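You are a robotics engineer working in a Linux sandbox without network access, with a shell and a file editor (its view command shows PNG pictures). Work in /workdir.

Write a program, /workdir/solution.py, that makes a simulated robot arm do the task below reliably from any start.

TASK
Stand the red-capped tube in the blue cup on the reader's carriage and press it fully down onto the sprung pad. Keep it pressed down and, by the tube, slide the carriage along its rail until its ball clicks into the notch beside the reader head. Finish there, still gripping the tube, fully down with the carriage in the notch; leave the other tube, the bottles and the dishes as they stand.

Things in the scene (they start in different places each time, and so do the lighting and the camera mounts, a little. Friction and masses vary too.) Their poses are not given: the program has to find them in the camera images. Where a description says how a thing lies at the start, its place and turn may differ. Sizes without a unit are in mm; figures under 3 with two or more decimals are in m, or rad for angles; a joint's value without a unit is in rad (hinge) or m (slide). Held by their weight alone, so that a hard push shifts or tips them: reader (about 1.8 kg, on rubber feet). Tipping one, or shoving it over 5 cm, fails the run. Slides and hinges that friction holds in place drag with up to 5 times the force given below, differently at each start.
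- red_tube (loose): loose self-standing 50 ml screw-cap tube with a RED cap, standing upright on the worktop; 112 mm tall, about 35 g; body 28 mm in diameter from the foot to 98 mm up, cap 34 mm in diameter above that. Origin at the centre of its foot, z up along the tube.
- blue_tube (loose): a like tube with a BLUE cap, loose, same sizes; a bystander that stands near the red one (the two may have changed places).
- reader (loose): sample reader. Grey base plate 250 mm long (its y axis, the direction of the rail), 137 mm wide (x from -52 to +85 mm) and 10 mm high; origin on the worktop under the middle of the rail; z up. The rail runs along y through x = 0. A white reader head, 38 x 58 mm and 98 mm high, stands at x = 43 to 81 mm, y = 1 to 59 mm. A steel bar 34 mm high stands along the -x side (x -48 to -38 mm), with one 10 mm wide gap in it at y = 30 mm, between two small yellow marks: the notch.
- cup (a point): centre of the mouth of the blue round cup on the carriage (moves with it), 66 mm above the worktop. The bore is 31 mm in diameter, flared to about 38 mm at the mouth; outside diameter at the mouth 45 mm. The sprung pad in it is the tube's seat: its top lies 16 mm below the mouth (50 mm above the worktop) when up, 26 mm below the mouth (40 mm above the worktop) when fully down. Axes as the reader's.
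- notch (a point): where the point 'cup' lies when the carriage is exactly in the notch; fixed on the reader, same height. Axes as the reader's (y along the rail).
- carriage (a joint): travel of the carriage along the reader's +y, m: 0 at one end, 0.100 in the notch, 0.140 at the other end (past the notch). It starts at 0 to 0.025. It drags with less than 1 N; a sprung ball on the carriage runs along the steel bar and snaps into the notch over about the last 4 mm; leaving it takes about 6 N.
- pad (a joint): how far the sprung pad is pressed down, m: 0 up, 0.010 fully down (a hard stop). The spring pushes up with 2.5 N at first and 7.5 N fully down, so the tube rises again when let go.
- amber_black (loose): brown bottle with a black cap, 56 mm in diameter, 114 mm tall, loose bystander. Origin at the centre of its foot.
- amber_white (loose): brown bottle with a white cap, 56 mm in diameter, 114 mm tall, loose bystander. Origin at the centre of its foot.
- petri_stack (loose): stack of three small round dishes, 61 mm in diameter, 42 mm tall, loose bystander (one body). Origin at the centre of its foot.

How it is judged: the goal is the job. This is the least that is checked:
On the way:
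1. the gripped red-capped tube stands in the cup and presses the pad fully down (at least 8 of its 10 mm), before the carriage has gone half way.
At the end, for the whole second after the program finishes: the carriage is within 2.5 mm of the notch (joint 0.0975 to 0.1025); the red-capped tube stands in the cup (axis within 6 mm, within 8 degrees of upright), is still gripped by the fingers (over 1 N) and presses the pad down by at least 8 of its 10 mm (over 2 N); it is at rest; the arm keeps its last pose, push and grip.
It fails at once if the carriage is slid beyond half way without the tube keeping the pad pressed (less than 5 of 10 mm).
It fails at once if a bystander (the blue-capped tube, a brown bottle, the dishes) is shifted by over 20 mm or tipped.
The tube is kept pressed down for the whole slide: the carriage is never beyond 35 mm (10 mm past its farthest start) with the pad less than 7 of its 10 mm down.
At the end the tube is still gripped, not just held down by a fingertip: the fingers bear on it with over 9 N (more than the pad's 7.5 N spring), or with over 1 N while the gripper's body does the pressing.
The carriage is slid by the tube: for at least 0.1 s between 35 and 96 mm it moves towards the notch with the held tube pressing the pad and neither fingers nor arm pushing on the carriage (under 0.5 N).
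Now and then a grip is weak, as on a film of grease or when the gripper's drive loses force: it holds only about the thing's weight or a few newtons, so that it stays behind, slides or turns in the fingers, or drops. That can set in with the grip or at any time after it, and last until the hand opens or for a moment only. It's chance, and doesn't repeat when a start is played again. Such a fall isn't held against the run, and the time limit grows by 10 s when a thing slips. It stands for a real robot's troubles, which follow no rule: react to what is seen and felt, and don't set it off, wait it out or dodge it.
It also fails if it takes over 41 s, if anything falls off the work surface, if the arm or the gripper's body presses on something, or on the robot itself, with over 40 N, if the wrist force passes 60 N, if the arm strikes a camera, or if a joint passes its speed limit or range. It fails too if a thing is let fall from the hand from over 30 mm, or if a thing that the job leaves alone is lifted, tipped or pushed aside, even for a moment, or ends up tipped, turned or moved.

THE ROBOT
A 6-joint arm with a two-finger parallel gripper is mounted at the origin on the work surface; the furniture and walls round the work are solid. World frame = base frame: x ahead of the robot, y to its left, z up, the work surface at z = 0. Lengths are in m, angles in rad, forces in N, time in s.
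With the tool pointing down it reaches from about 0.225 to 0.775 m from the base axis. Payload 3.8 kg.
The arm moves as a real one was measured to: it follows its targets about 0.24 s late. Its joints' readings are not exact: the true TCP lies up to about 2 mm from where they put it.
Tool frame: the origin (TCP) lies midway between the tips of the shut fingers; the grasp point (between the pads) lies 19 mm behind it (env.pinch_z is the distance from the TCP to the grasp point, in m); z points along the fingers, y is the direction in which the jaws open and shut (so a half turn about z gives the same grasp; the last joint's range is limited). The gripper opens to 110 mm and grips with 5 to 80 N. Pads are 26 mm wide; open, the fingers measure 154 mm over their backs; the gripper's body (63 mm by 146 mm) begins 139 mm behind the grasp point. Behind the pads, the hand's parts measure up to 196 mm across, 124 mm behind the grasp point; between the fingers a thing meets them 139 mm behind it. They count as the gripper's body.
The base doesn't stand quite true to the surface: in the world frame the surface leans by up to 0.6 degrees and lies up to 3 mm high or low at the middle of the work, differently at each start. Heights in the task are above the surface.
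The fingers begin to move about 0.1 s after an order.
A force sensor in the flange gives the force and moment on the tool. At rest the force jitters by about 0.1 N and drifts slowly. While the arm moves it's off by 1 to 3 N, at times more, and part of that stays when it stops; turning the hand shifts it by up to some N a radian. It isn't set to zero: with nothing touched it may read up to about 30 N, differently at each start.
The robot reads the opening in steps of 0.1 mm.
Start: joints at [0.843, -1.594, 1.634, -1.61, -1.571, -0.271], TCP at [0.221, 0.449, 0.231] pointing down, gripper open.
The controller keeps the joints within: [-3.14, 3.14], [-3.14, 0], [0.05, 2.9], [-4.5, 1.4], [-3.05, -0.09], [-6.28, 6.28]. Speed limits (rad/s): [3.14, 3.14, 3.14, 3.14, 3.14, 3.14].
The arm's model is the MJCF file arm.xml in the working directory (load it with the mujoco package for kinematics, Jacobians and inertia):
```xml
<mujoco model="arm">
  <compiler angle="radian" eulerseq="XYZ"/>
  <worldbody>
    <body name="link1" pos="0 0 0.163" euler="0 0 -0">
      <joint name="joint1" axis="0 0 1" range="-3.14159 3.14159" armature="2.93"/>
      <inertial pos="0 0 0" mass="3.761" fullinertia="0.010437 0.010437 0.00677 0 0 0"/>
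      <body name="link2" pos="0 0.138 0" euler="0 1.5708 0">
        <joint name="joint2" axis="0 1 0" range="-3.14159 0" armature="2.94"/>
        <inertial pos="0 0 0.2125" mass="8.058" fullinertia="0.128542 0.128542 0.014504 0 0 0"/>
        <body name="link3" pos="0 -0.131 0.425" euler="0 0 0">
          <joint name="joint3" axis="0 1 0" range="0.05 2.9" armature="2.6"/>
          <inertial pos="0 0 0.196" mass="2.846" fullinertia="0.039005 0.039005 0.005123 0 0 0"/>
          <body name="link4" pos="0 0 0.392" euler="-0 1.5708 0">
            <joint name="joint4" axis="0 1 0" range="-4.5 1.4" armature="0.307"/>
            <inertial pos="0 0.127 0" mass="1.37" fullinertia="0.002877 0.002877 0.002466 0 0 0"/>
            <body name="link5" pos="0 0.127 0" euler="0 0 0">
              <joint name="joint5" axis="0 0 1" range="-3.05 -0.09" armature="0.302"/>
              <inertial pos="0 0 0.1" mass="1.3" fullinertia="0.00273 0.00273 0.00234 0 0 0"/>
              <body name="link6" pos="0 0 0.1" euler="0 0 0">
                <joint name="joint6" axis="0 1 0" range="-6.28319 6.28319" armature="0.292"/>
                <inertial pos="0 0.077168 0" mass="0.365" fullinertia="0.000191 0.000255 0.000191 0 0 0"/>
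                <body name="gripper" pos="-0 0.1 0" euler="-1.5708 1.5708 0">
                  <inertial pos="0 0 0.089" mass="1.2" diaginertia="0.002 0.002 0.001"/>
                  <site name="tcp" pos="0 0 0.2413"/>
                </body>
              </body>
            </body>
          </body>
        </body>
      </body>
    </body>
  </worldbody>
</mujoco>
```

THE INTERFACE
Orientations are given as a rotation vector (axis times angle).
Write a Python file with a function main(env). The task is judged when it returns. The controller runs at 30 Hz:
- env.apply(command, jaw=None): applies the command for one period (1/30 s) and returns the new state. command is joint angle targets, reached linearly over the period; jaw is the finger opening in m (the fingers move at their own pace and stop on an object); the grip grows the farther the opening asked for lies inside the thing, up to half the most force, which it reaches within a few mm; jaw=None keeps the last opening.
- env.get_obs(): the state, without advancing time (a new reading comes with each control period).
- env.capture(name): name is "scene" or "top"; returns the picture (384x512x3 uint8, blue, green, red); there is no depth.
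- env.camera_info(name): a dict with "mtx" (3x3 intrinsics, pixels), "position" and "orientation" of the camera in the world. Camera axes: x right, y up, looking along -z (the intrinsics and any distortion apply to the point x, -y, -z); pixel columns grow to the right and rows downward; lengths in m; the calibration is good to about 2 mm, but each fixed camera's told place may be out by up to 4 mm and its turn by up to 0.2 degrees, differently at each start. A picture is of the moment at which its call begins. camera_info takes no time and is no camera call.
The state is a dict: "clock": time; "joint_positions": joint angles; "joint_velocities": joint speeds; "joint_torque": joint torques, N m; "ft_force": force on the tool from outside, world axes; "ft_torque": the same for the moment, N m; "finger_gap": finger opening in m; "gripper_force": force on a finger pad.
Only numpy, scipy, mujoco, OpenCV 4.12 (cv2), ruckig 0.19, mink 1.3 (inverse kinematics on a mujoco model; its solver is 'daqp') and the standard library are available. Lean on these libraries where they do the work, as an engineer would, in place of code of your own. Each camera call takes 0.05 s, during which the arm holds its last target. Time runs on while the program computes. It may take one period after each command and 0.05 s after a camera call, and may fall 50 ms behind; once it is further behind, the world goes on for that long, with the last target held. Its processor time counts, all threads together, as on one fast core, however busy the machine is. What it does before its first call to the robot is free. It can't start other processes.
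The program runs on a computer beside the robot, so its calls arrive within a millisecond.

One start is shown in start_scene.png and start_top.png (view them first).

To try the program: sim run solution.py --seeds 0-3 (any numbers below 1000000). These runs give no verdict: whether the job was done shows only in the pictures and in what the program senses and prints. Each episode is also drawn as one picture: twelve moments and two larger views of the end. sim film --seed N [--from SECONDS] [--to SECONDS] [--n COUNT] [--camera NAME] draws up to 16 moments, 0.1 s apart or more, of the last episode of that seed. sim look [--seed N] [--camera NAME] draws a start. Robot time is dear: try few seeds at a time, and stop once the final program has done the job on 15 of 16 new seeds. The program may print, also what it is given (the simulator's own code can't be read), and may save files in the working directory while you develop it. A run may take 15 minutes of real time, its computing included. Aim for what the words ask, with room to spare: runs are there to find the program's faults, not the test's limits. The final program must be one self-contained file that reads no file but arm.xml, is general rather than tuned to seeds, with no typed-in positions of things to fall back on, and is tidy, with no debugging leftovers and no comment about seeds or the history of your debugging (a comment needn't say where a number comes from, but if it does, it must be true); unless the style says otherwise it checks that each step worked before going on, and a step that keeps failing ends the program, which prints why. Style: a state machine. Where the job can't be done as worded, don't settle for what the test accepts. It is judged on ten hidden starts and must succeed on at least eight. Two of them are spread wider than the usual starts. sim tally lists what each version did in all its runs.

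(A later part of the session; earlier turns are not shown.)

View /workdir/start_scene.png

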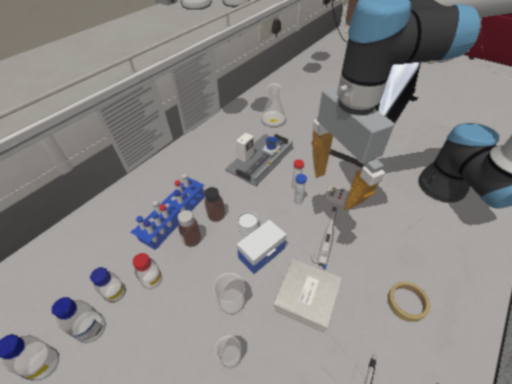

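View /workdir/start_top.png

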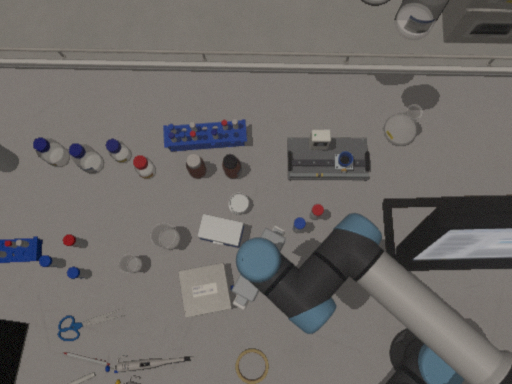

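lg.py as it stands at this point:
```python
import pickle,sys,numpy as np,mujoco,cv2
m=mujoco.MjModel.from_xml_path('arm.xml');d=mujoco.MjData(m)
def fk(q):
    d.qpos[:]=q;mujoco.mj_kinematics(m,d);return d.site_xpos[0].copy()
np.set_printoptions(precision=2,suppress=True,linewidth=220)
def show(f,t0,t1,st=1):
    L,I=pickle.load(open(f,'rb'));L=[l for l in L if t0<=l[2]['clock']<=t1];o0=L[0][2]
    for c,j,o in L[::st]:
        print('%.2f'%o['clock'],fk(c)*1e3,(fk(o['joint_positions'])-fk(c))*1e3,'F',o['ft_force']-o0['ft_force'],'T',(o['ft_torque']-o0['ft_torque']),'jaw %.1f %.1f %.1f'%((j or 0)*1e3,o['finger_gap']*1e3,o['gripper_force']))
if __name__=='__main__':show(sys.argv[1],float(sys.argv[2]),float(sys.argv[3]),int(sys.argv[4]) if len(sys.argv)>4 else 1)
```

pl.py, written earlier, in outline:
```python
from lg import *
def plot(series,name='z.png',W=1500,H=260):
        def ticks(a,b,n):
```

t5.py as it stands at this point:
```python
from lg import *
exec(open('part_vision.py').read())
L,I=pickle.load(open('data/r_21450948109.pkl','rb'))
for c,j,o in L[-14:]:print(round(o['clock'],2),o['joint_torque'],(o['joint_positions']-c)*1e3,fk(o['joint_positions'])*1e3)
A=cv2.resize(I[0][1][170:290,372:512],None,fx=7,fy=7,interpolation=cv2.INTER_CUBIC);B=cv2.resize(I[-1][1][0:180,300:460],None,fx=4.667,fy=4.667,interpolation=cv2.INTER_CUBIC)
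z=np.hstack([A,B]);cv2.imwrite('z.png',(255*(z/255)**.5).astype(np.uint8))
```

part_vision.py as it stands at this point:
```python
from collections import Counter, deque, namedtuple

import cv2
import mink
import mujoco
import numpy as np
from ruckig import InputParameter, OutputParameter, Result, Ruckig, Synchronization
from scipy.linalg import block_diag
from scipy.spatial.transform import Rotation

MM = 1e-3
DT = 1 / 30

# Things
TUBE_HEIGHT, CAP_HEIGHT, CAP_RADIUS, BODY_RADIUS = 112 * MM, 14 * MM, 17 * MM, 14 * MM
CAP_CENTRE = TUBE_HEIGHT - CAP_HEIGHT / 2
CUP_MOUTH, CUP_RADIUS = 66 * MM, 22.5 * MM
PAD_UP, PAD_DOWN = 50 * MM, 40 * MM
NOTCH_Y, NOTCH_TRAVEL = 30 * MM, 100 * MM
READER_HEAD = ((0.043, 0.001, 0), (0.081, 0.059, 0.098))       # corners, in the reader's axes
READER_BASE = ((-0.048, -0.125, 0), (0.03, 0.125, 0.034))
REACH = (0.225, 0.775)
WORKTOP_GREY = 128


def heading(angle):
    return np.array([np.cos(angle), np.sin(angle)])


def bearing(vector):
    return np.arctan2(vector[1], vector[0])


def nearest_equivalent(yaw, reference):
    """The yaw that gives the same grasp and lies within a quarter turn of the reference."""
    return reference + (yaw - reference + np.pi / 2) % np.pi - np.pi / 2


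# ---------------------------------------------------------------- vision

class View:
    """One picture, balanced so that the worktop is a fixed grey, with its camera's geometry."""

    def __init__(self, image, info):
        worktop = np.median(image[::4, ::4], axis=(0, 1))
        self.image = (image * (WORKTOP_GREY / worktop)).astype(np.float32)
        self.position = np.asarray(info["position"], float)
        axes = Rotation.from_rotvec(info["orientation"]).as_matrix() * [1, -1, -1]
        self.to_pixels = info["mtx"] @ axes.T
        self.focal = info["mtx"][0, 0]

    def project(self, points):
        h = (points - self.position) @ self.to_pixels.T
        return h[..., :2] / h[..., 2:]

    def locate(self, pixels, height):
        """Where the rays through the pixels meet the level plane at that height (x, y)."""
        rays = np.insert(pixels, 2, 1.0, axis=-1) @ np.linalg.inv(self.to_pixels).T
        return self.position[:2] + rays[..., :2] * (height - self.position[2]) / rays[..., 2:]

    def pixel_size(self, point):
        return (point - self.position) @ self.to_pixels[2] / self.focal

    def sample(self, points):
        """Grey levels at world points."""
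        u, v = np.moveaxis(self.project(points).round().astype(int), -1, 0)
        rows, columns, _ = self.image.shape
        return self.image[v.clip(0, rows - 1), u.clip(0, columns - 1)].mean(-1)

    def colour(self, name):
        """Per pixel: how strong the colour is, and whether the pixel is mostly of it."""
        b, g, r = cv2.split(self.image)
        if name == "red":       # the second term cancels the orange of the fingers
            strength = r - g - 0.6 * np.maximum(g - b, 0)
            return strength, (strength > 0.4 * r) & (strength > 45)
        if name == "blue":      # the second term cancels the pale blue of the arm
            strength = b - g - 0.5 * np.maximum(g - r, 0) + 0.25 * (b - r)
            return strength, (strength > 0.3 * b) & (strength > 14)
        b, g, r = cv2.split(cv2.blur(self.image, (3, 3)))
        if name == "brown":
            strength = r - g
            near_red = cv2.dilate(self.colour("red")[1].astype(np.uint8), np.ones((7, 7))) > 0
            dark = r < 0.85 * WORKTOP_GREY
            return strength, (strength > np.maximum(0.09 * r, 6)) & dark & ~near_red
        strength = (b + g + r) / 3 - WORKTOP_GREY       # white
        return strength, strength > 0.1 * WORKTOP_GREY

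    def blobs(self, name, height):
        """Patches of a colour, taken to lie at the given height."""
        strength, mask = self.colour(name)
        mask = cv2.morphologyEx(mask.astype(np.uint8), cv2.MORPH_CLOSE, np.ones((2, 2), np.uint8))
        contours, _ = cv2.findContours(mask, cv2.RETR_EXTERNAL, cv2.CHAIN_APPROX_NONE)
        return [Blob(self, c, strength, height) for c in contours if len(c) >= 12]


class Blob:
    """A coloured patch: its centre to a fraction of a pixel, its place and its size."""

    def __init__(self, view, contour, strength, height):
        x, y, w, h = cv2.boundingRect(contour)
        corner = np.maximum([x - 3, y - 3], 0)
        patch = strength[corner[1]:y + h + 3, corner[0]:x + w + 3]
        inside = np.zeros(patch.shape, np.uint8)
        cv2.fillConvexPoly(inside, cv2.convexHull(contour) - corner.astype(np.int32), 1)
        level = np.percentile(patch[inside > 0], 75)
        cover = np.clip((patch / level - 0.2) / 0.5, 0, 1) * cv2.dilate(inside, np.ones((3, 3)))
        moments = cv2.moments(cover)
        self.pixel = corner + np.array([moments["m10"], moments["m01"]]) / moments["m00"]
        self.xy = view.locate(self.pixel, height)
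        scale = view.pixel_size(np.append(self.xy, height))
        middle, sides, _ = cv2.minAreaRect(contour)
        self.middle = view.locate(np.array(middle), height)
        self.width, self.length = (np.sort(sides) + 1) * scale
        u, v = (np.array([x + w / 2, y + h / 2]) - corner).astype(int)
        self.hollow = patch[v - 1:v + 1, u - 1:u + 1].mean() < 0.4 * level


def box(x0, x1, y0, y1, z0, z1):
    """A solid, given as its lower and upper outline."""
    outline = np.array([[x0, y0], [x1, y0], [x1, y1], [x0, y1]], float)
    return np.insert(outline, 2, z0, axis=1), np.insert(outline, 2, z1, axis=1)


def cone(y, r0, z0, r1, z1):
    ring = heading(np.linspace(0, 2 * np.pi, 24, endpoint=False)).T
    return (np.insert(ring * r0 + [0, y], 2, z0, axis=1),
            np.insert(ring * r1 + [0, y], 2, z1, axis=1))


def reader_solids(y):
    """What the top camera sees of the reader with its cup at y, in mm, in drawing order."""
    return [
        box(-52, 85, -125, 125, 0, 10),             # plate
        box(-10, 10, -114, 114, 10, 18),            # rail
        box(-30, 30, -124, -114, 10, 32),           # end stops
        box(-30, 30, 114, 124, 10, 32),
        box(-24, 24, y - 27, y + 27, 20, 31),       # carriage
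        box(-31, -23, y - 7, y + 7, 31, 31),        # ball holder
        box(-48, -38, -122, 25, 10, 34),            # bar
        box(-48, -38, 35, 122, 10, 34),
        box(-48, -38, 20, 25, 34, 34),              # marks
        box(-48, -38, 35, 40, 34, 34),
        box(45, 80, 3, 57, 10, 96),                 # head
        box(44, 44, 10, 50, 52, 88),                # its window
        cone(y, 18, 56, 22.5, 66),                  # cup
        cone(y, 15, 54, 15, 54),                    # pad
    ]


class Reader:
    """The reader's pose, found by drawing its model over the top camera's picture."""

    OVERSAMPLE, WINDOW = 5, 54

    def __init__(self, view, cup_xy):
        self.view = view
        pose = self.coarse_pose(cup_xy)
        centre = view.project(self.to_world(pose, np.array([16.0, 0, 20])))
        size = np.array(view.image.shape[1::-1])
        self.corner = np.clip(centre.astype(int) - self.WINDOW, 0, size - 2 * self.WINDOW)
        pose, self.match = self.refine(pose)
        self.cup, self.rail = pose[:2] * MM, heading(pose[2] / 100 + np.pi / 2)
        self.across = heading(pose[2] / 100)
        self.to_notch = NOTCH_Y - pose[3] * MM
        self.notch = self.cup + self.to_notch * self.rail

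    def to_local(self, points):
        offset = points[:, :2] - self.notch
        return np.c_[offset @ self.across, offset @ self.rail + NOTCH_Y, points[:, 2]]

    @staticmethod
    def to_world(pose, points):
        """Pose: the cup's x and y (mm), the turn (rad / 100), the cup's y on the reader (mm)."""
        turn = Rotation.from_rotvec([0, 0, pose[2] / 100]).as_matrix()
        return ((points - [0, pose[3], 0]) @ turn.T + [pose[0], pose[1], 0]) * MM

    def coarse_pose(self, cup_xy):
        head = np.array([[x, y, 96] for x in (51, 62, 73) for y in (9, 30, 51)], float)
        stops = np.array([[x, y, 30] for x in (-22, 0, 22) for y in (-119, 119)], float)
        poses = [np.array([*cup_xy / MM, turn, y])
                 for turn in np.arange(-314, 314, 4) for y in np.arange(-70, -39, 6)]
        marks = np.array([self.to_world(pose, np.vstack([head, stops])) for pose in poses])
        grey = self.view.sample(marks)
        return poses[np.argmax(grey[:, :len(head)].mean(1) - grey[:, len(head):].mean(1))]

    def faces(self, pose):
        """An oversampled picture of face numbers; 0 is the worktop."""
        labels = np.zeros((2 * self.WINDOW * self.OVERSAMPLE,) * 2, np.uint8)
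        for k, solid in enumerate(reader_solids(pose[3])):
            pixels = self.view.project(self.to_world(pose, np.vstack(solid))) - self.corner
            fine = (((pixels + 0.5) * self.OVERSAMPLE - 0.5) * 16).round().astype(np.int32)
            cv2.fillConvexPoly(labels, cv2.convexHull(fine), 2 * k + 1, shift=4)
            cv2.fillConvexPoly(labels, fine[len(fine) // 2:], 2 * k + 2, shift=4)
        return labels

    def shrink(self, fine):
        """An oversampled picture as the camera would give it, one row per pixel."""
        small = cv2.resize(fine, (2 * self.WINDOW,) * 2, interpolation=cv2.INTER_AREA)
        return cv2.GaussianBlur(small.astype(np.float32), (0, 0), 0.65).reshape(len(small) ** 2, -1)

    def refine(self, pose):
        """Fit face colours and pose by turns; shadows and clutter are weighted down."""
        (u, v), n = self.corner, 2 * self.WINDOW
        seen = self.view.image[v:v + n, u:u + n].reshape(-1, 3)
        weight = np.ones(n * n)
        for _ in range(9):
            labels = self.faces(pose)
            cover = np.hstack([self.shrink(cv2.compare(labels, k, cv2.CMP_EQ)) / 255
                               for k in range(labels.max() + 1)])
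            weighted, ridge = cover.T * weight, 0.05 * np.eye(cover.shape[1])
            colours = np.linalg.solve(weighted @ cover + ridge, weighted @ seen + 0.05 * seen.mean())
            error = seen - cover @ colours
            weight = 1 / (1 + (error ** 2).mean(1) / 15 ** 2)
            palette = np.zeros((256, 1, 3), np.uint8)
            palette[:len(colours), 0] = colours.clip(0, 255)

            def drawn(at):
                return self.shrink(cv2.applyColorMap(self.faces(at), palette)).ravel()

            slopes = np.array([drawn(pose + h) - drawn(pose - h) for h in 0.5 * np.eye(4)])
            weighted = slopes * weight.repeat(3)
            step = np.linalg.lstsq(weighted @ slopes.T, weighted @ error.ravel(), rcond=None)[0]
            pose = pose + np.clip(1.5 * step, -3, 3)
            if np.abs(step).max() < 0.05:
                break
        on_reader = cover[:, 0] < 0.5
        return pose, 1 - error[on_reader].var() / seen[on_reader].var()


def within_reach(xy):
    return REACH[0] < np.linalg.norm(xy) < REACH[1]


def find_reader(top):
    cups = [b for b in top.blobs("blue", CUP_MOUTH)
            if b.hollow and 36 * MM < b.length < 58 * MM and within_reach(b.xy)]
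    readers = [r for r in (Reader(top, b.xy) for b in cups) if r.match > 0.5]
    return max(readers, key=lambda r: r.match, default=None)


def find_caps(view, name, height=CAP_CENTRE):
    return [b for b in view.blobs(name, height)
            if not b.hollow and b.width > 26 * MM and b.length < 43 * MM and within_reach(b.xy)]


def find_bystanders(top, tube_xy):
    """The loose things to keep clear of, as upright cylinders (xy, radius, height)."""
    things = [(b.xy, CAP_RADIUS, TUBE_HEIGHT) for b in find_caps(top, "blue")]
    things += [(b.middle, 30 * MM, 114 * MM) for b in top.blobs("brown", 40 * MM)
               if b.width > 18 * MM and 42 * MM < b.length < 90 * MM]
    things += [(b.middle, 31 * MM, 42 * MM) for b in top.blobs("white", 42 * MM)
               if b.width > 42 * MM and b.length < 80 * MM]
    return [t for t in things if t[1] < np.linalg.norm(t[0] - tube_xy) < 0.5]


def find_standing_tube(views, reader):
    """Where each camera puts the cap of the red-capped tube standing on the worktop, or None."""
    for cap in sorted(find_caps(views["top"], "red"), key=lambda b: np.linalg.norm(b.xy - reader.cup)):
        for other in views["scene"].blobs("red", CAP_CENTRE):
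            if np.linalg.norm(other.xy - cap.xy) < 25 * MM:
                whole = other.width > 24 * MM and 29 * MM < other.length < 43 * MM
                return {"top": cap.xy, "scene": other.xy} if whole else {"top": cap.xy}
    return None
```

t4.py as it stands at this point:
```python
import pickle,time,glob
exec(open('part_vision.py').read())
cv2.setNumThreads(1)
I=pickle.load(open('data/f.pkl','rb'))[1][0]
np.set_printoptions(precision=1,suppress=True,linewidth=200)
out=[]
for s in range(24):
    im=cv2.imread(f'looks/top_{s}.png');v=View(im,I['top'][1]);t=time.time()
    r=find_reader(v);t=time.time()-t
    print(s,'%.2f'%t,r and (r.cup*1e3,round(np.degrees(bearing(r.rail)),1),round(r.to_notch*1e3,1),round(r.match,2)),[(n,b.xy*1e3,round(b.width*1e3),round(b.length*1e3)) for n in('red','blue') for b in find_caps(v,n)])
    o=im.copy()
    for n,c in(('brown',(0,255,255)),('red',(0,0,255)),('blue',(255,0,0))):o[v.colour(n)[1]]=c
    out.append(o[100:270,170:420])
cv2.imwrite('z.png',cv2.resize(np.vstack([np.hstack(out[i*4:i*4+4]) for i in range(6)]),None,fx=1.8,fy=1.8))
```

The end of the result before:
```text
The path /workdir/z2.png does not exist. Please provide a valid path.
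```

```bash
cd /workdir; python - <<'E'
from lg import *
L,I=pickle.load(open('data/r_22419763458.pkl','rb'))
cr=lambda i,u,v:cv2.resize(I[i][1][v-50:v+50,u-50:u+50],None,fx=5,fy=5,interpolation=cv2.INTER_CUBIC)
cv2.imwrite('z2.png',np.vstack([np.hstack([cr(1,262,150),cr(2,252,130),cr(4,270,135)]),np.hstack([cr(7,262,140),cr(5,330,165),cr(8,330,165)])]))
exec(open('part_vision.py').read())
for i in(1,2,4,7):
    v=View(I[i][1],I[i][2]);print([(b.pixel,b.xy*1e3,round(b.width*1e3),round(b.length*1e3),b.hollow) for b in v.blobs('red',.105 if i==1 else .23 if i==2 else .145) if within_reach(b.xy)])
E
```

View /workdir/z2.png

```text
[(array([261.89, 168.47]), array([462.39, 377.91]), 30, 33, np.False_)]
[(array([262.16, 136.66]), array([459.39, 381.37]), 25, 27, np.False_)]
[(array([278.24, 123.04]), array([522.42, 205.07]), 17, 23, np.False_)]
[(array([257.85, 134.25]), array([541.17, 292.86]), 22, 26, np.False_)]
```

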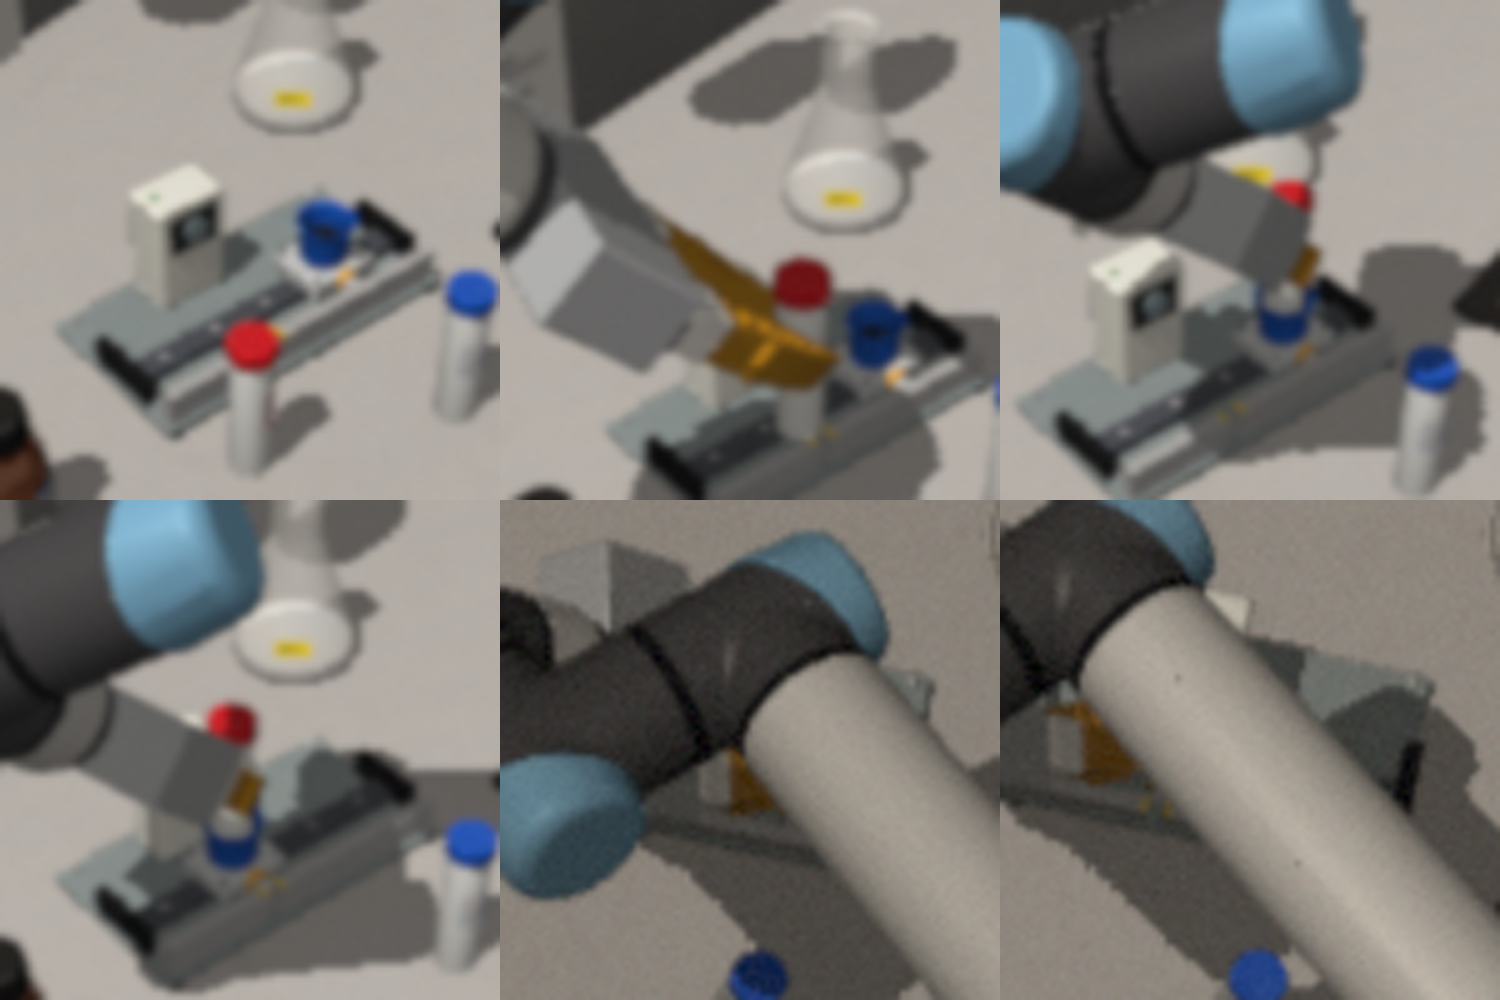

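```bash
cd /workdir; python - <<'E'
s=open('/workdir/part_vision.py').read()
s=s.replace("(strength > 0.4 * r) & (strength > 45)","(strength > 0.33 * r) & (strength > 20)")
s=s.replace('''            near_red = cv2.dilate(self.colour("red")[1].astype(np.uint8), np.ones((7, 7))) > 0
''','''            near_red = cv2.dilate(np.uint8(strength > 50), np.ones((7, 7))) > 0
''')
s=s.replace('''        cover = np.clip((patch / level - 0.2) / 0.5, 0, 1) * cv2.dilate(inside, np.ones((3, 3)))
''','''        # An edge pixel is compared with its neighbours within, so that shadows do not shift the centre.
        square = np.ones((3, 3))
        within = np.maximum(cv2.dilate(patch * inside, square, iterations=2), 0.3 * level)
        cover = np.clip((patch / within - 0.2) / 0.55, 0, 1) * cv2.dilate(inside, square)
        cover = np.maximum(cover, cv2.erode(inside, square))
''')
s=s.replace('''        middle, sides, _ =''','''        self.diameter = 2 * np.sqrt(moments["m00"] / np.pi) * scale     # of a disc as large
        middle, sides, _ =''')
s=s.replace('''    return [b for b in view.blobs(name, height)
            if not b.hollow and b.width > 26 * MM and b.length < 43 * MM and within_reach(b.xy)]''','''    """The patches that look like a whole cap of the colour at that height."""
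    return [b for b in view.blobs(name, height) if not b.hollow and within_reach(b.xy)
            and 31 * MM < b.diameter < 40 * MM and b.length < 44 * MM]''')
s=s.replace('''        for other in views["scene"].blobs("red", CAP_CENTRE):
            if np.linalg.norm(other.xy - cap.xy) < 25 * MM:
                whole = other.width > 24 * MM and 29 * MM < other.length < 43 * MM
                return {"top": cap.xy, "scene": other.xy} if whole else {"top": cap.xy}
''','''        for other in views["scene"].blobs("red", CAP_CENTRE):
            if np.linalg.norm(other.xy - cap.xy) < 25 * MM:
                return {"top": cap.xy, "scene": other.xy} if other.is_cap else {"top": cap.xy}
''')
s=s.replace('''    return [b for b in view.blobs(name, height) if not b.hollow and within_reach(b.xy)
            and 31 * MM < b.diameter < 40 * MM and b.length < 44 * MM]''','''    return [b for b in view.blobs(name, height) if b.is_cap and within_reach(b.xy)]''')
s=s.replace('''        self.hollow = patch[v - 1:v + 1, u - 1:u + 1].mean() < 0.4 * level
''','''        self.hollow = patch[v - 1:v + 1, u - 1:u + 1].mean() < 0.3 * level
        self.is_cap = not self.hollow and 31 * MM < self.diameter < 40 * MM and self.length < 44 * MM
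''')
open('/workdir/part_vision.py','w').write(s)
E
python - <<'E'
from pl import *
exec(open('part_vision.py').read())
L,I=pickle.load(open('data/r_22419763458.pkl','rb'))
for i in(0,1,2,4,7):
    v=View(I[i][1],I[i][2]);print([(b.xy*1e3,round(b.diameter*1e3,1),round(b.length*1e3),bool(b.is_cap)) for b in v.blobs('red',.105 if i<2 else .23 if i==2 else .145) if within_reach(b.xy)])
D={'red':[],'blue':[]};miss=[];H=[]
for s in range(80):
    v=View(cv2.imread(f'looks/top_{s}.png'),I[0][2])
    for n in D:
        bs=[b for b in v.blobs(n,.105) if .25<b.xy[0]<.53 and .08<b.xy[1]<.47 and not b.hollow and b.diameter>.02]
        D[n]+=[round(b.diameter*1e3,1) for b in bs]
    if not [b for b in v.blobs('blue',.066) if b.hollow and .036<b.length<.058 and within_reach(b.xy)]:miss.append(s)
    H.append(len([t for t in find_bystanders(v,np.array([.45,.4])) if t[2]>.113]))
for n in D:print(n,np.sort(D[n]))
print('no cup',miss,'bottles',H)
t,P,C,F,T,G,I=load('data/r_22419763458.pkl',10.375,75.6)
k=t>12.3;A=np.c_[F[k,2],F[k,1],np.ones(k.sum())];from scipy.ndimage import uniform_filter1d as u
print('T_across on Fz,Falong',np.linalg.lstsq(u(A,7,axis=0),u(T[k,0],7),rcond=None)[0]*1e3)
E
```

```text
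[(array([468.14, 371.26]), np.float64(33.5), 35, True)]
[(array([461.33, 378.4 ]), np.float64(31.9), 36, True)]
[(array([459.17, 381.51]), np.float64(29.9), 30, False), (array([  81.18, -722.12]), np.float64(217.7), 285, False)]
[(array([521.84, 205.55]), np.float64(19.7), 27, False)]
[(array([539.91, 293.08]), np.float64(27.4), 32, False)]
red [22.8 25.3 28.  32.  32.2 32.4 32.4 32.5 32.6 32.6 32.6 32.7 32.7 32.8 32.9 32.9 32.9 32.9 32.9 32.9 32.9 32.9 32.9 32.9 32.9 32.9 33.  33.  33.  33.  33.  33.  33.1 33.1 33.1 33.1 33.1 33.1 33.1 33.1 33.2 33.2 33.2
 33.3 33.3 33.3 33.4 33.4 33.4 33.4 33.4 33.5 33.5 33.5 33.5 33.5 33.6 33.6 33.6 33.6 33.7 33.7 33.7 33.7 33.7 33.7 33.7 33.7 33.7 33.8 33.9 33.9 33.9 34.  34.  34.  34.1 34.1 34.1]
blue [21.  23.5 23.5 25.  29.1 30.4 30.7 31.3 32.6 32.8 32.8 32.8 32.9 33.  33.  33.  33.  33.  33.  33.  33.1 33.1 33.1 33.2 33.2 33.2 33.3 33.3 33.3 33.3 33.4 33.4 33.4 33.4 33.4 33.4 33.5 33.5 33.5 33.5 33.5 33.5 33.6
 33.6 33.6 33.6 33.6 33.7 33.7 33.8 33.8 33.8 33.8 33.8 33.9 33.9 33.9 34.  34.  34.3 34.3 34.4 34.5 34.6 34.7]
no cup [] bottles [2, 2, 2, 2, 2, 2, 2, 2, 2, 2, 2, 2, 2, 2, 2, 2, 2, 2, 2, 2, 2, 2, 2, 2, 2, 2, 2, 2, 2, 2, 2, 2, 2, 2, 2, 2, 2, 2, 2, 2, 2, 2, 2, 2, 2, 2, 2, 2, 2, 2, 2, 2, 2, 2, 2, 2, 2, 2, 2, 2, 2, 2, 2, 2, 2, 2, 2, 2, 2, 2, 2, 2, 2, 2, 2, 2, 2, 2, 2, 2]
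T_across on Fz,Falong [-230.91  265.27  158.1 ]
```

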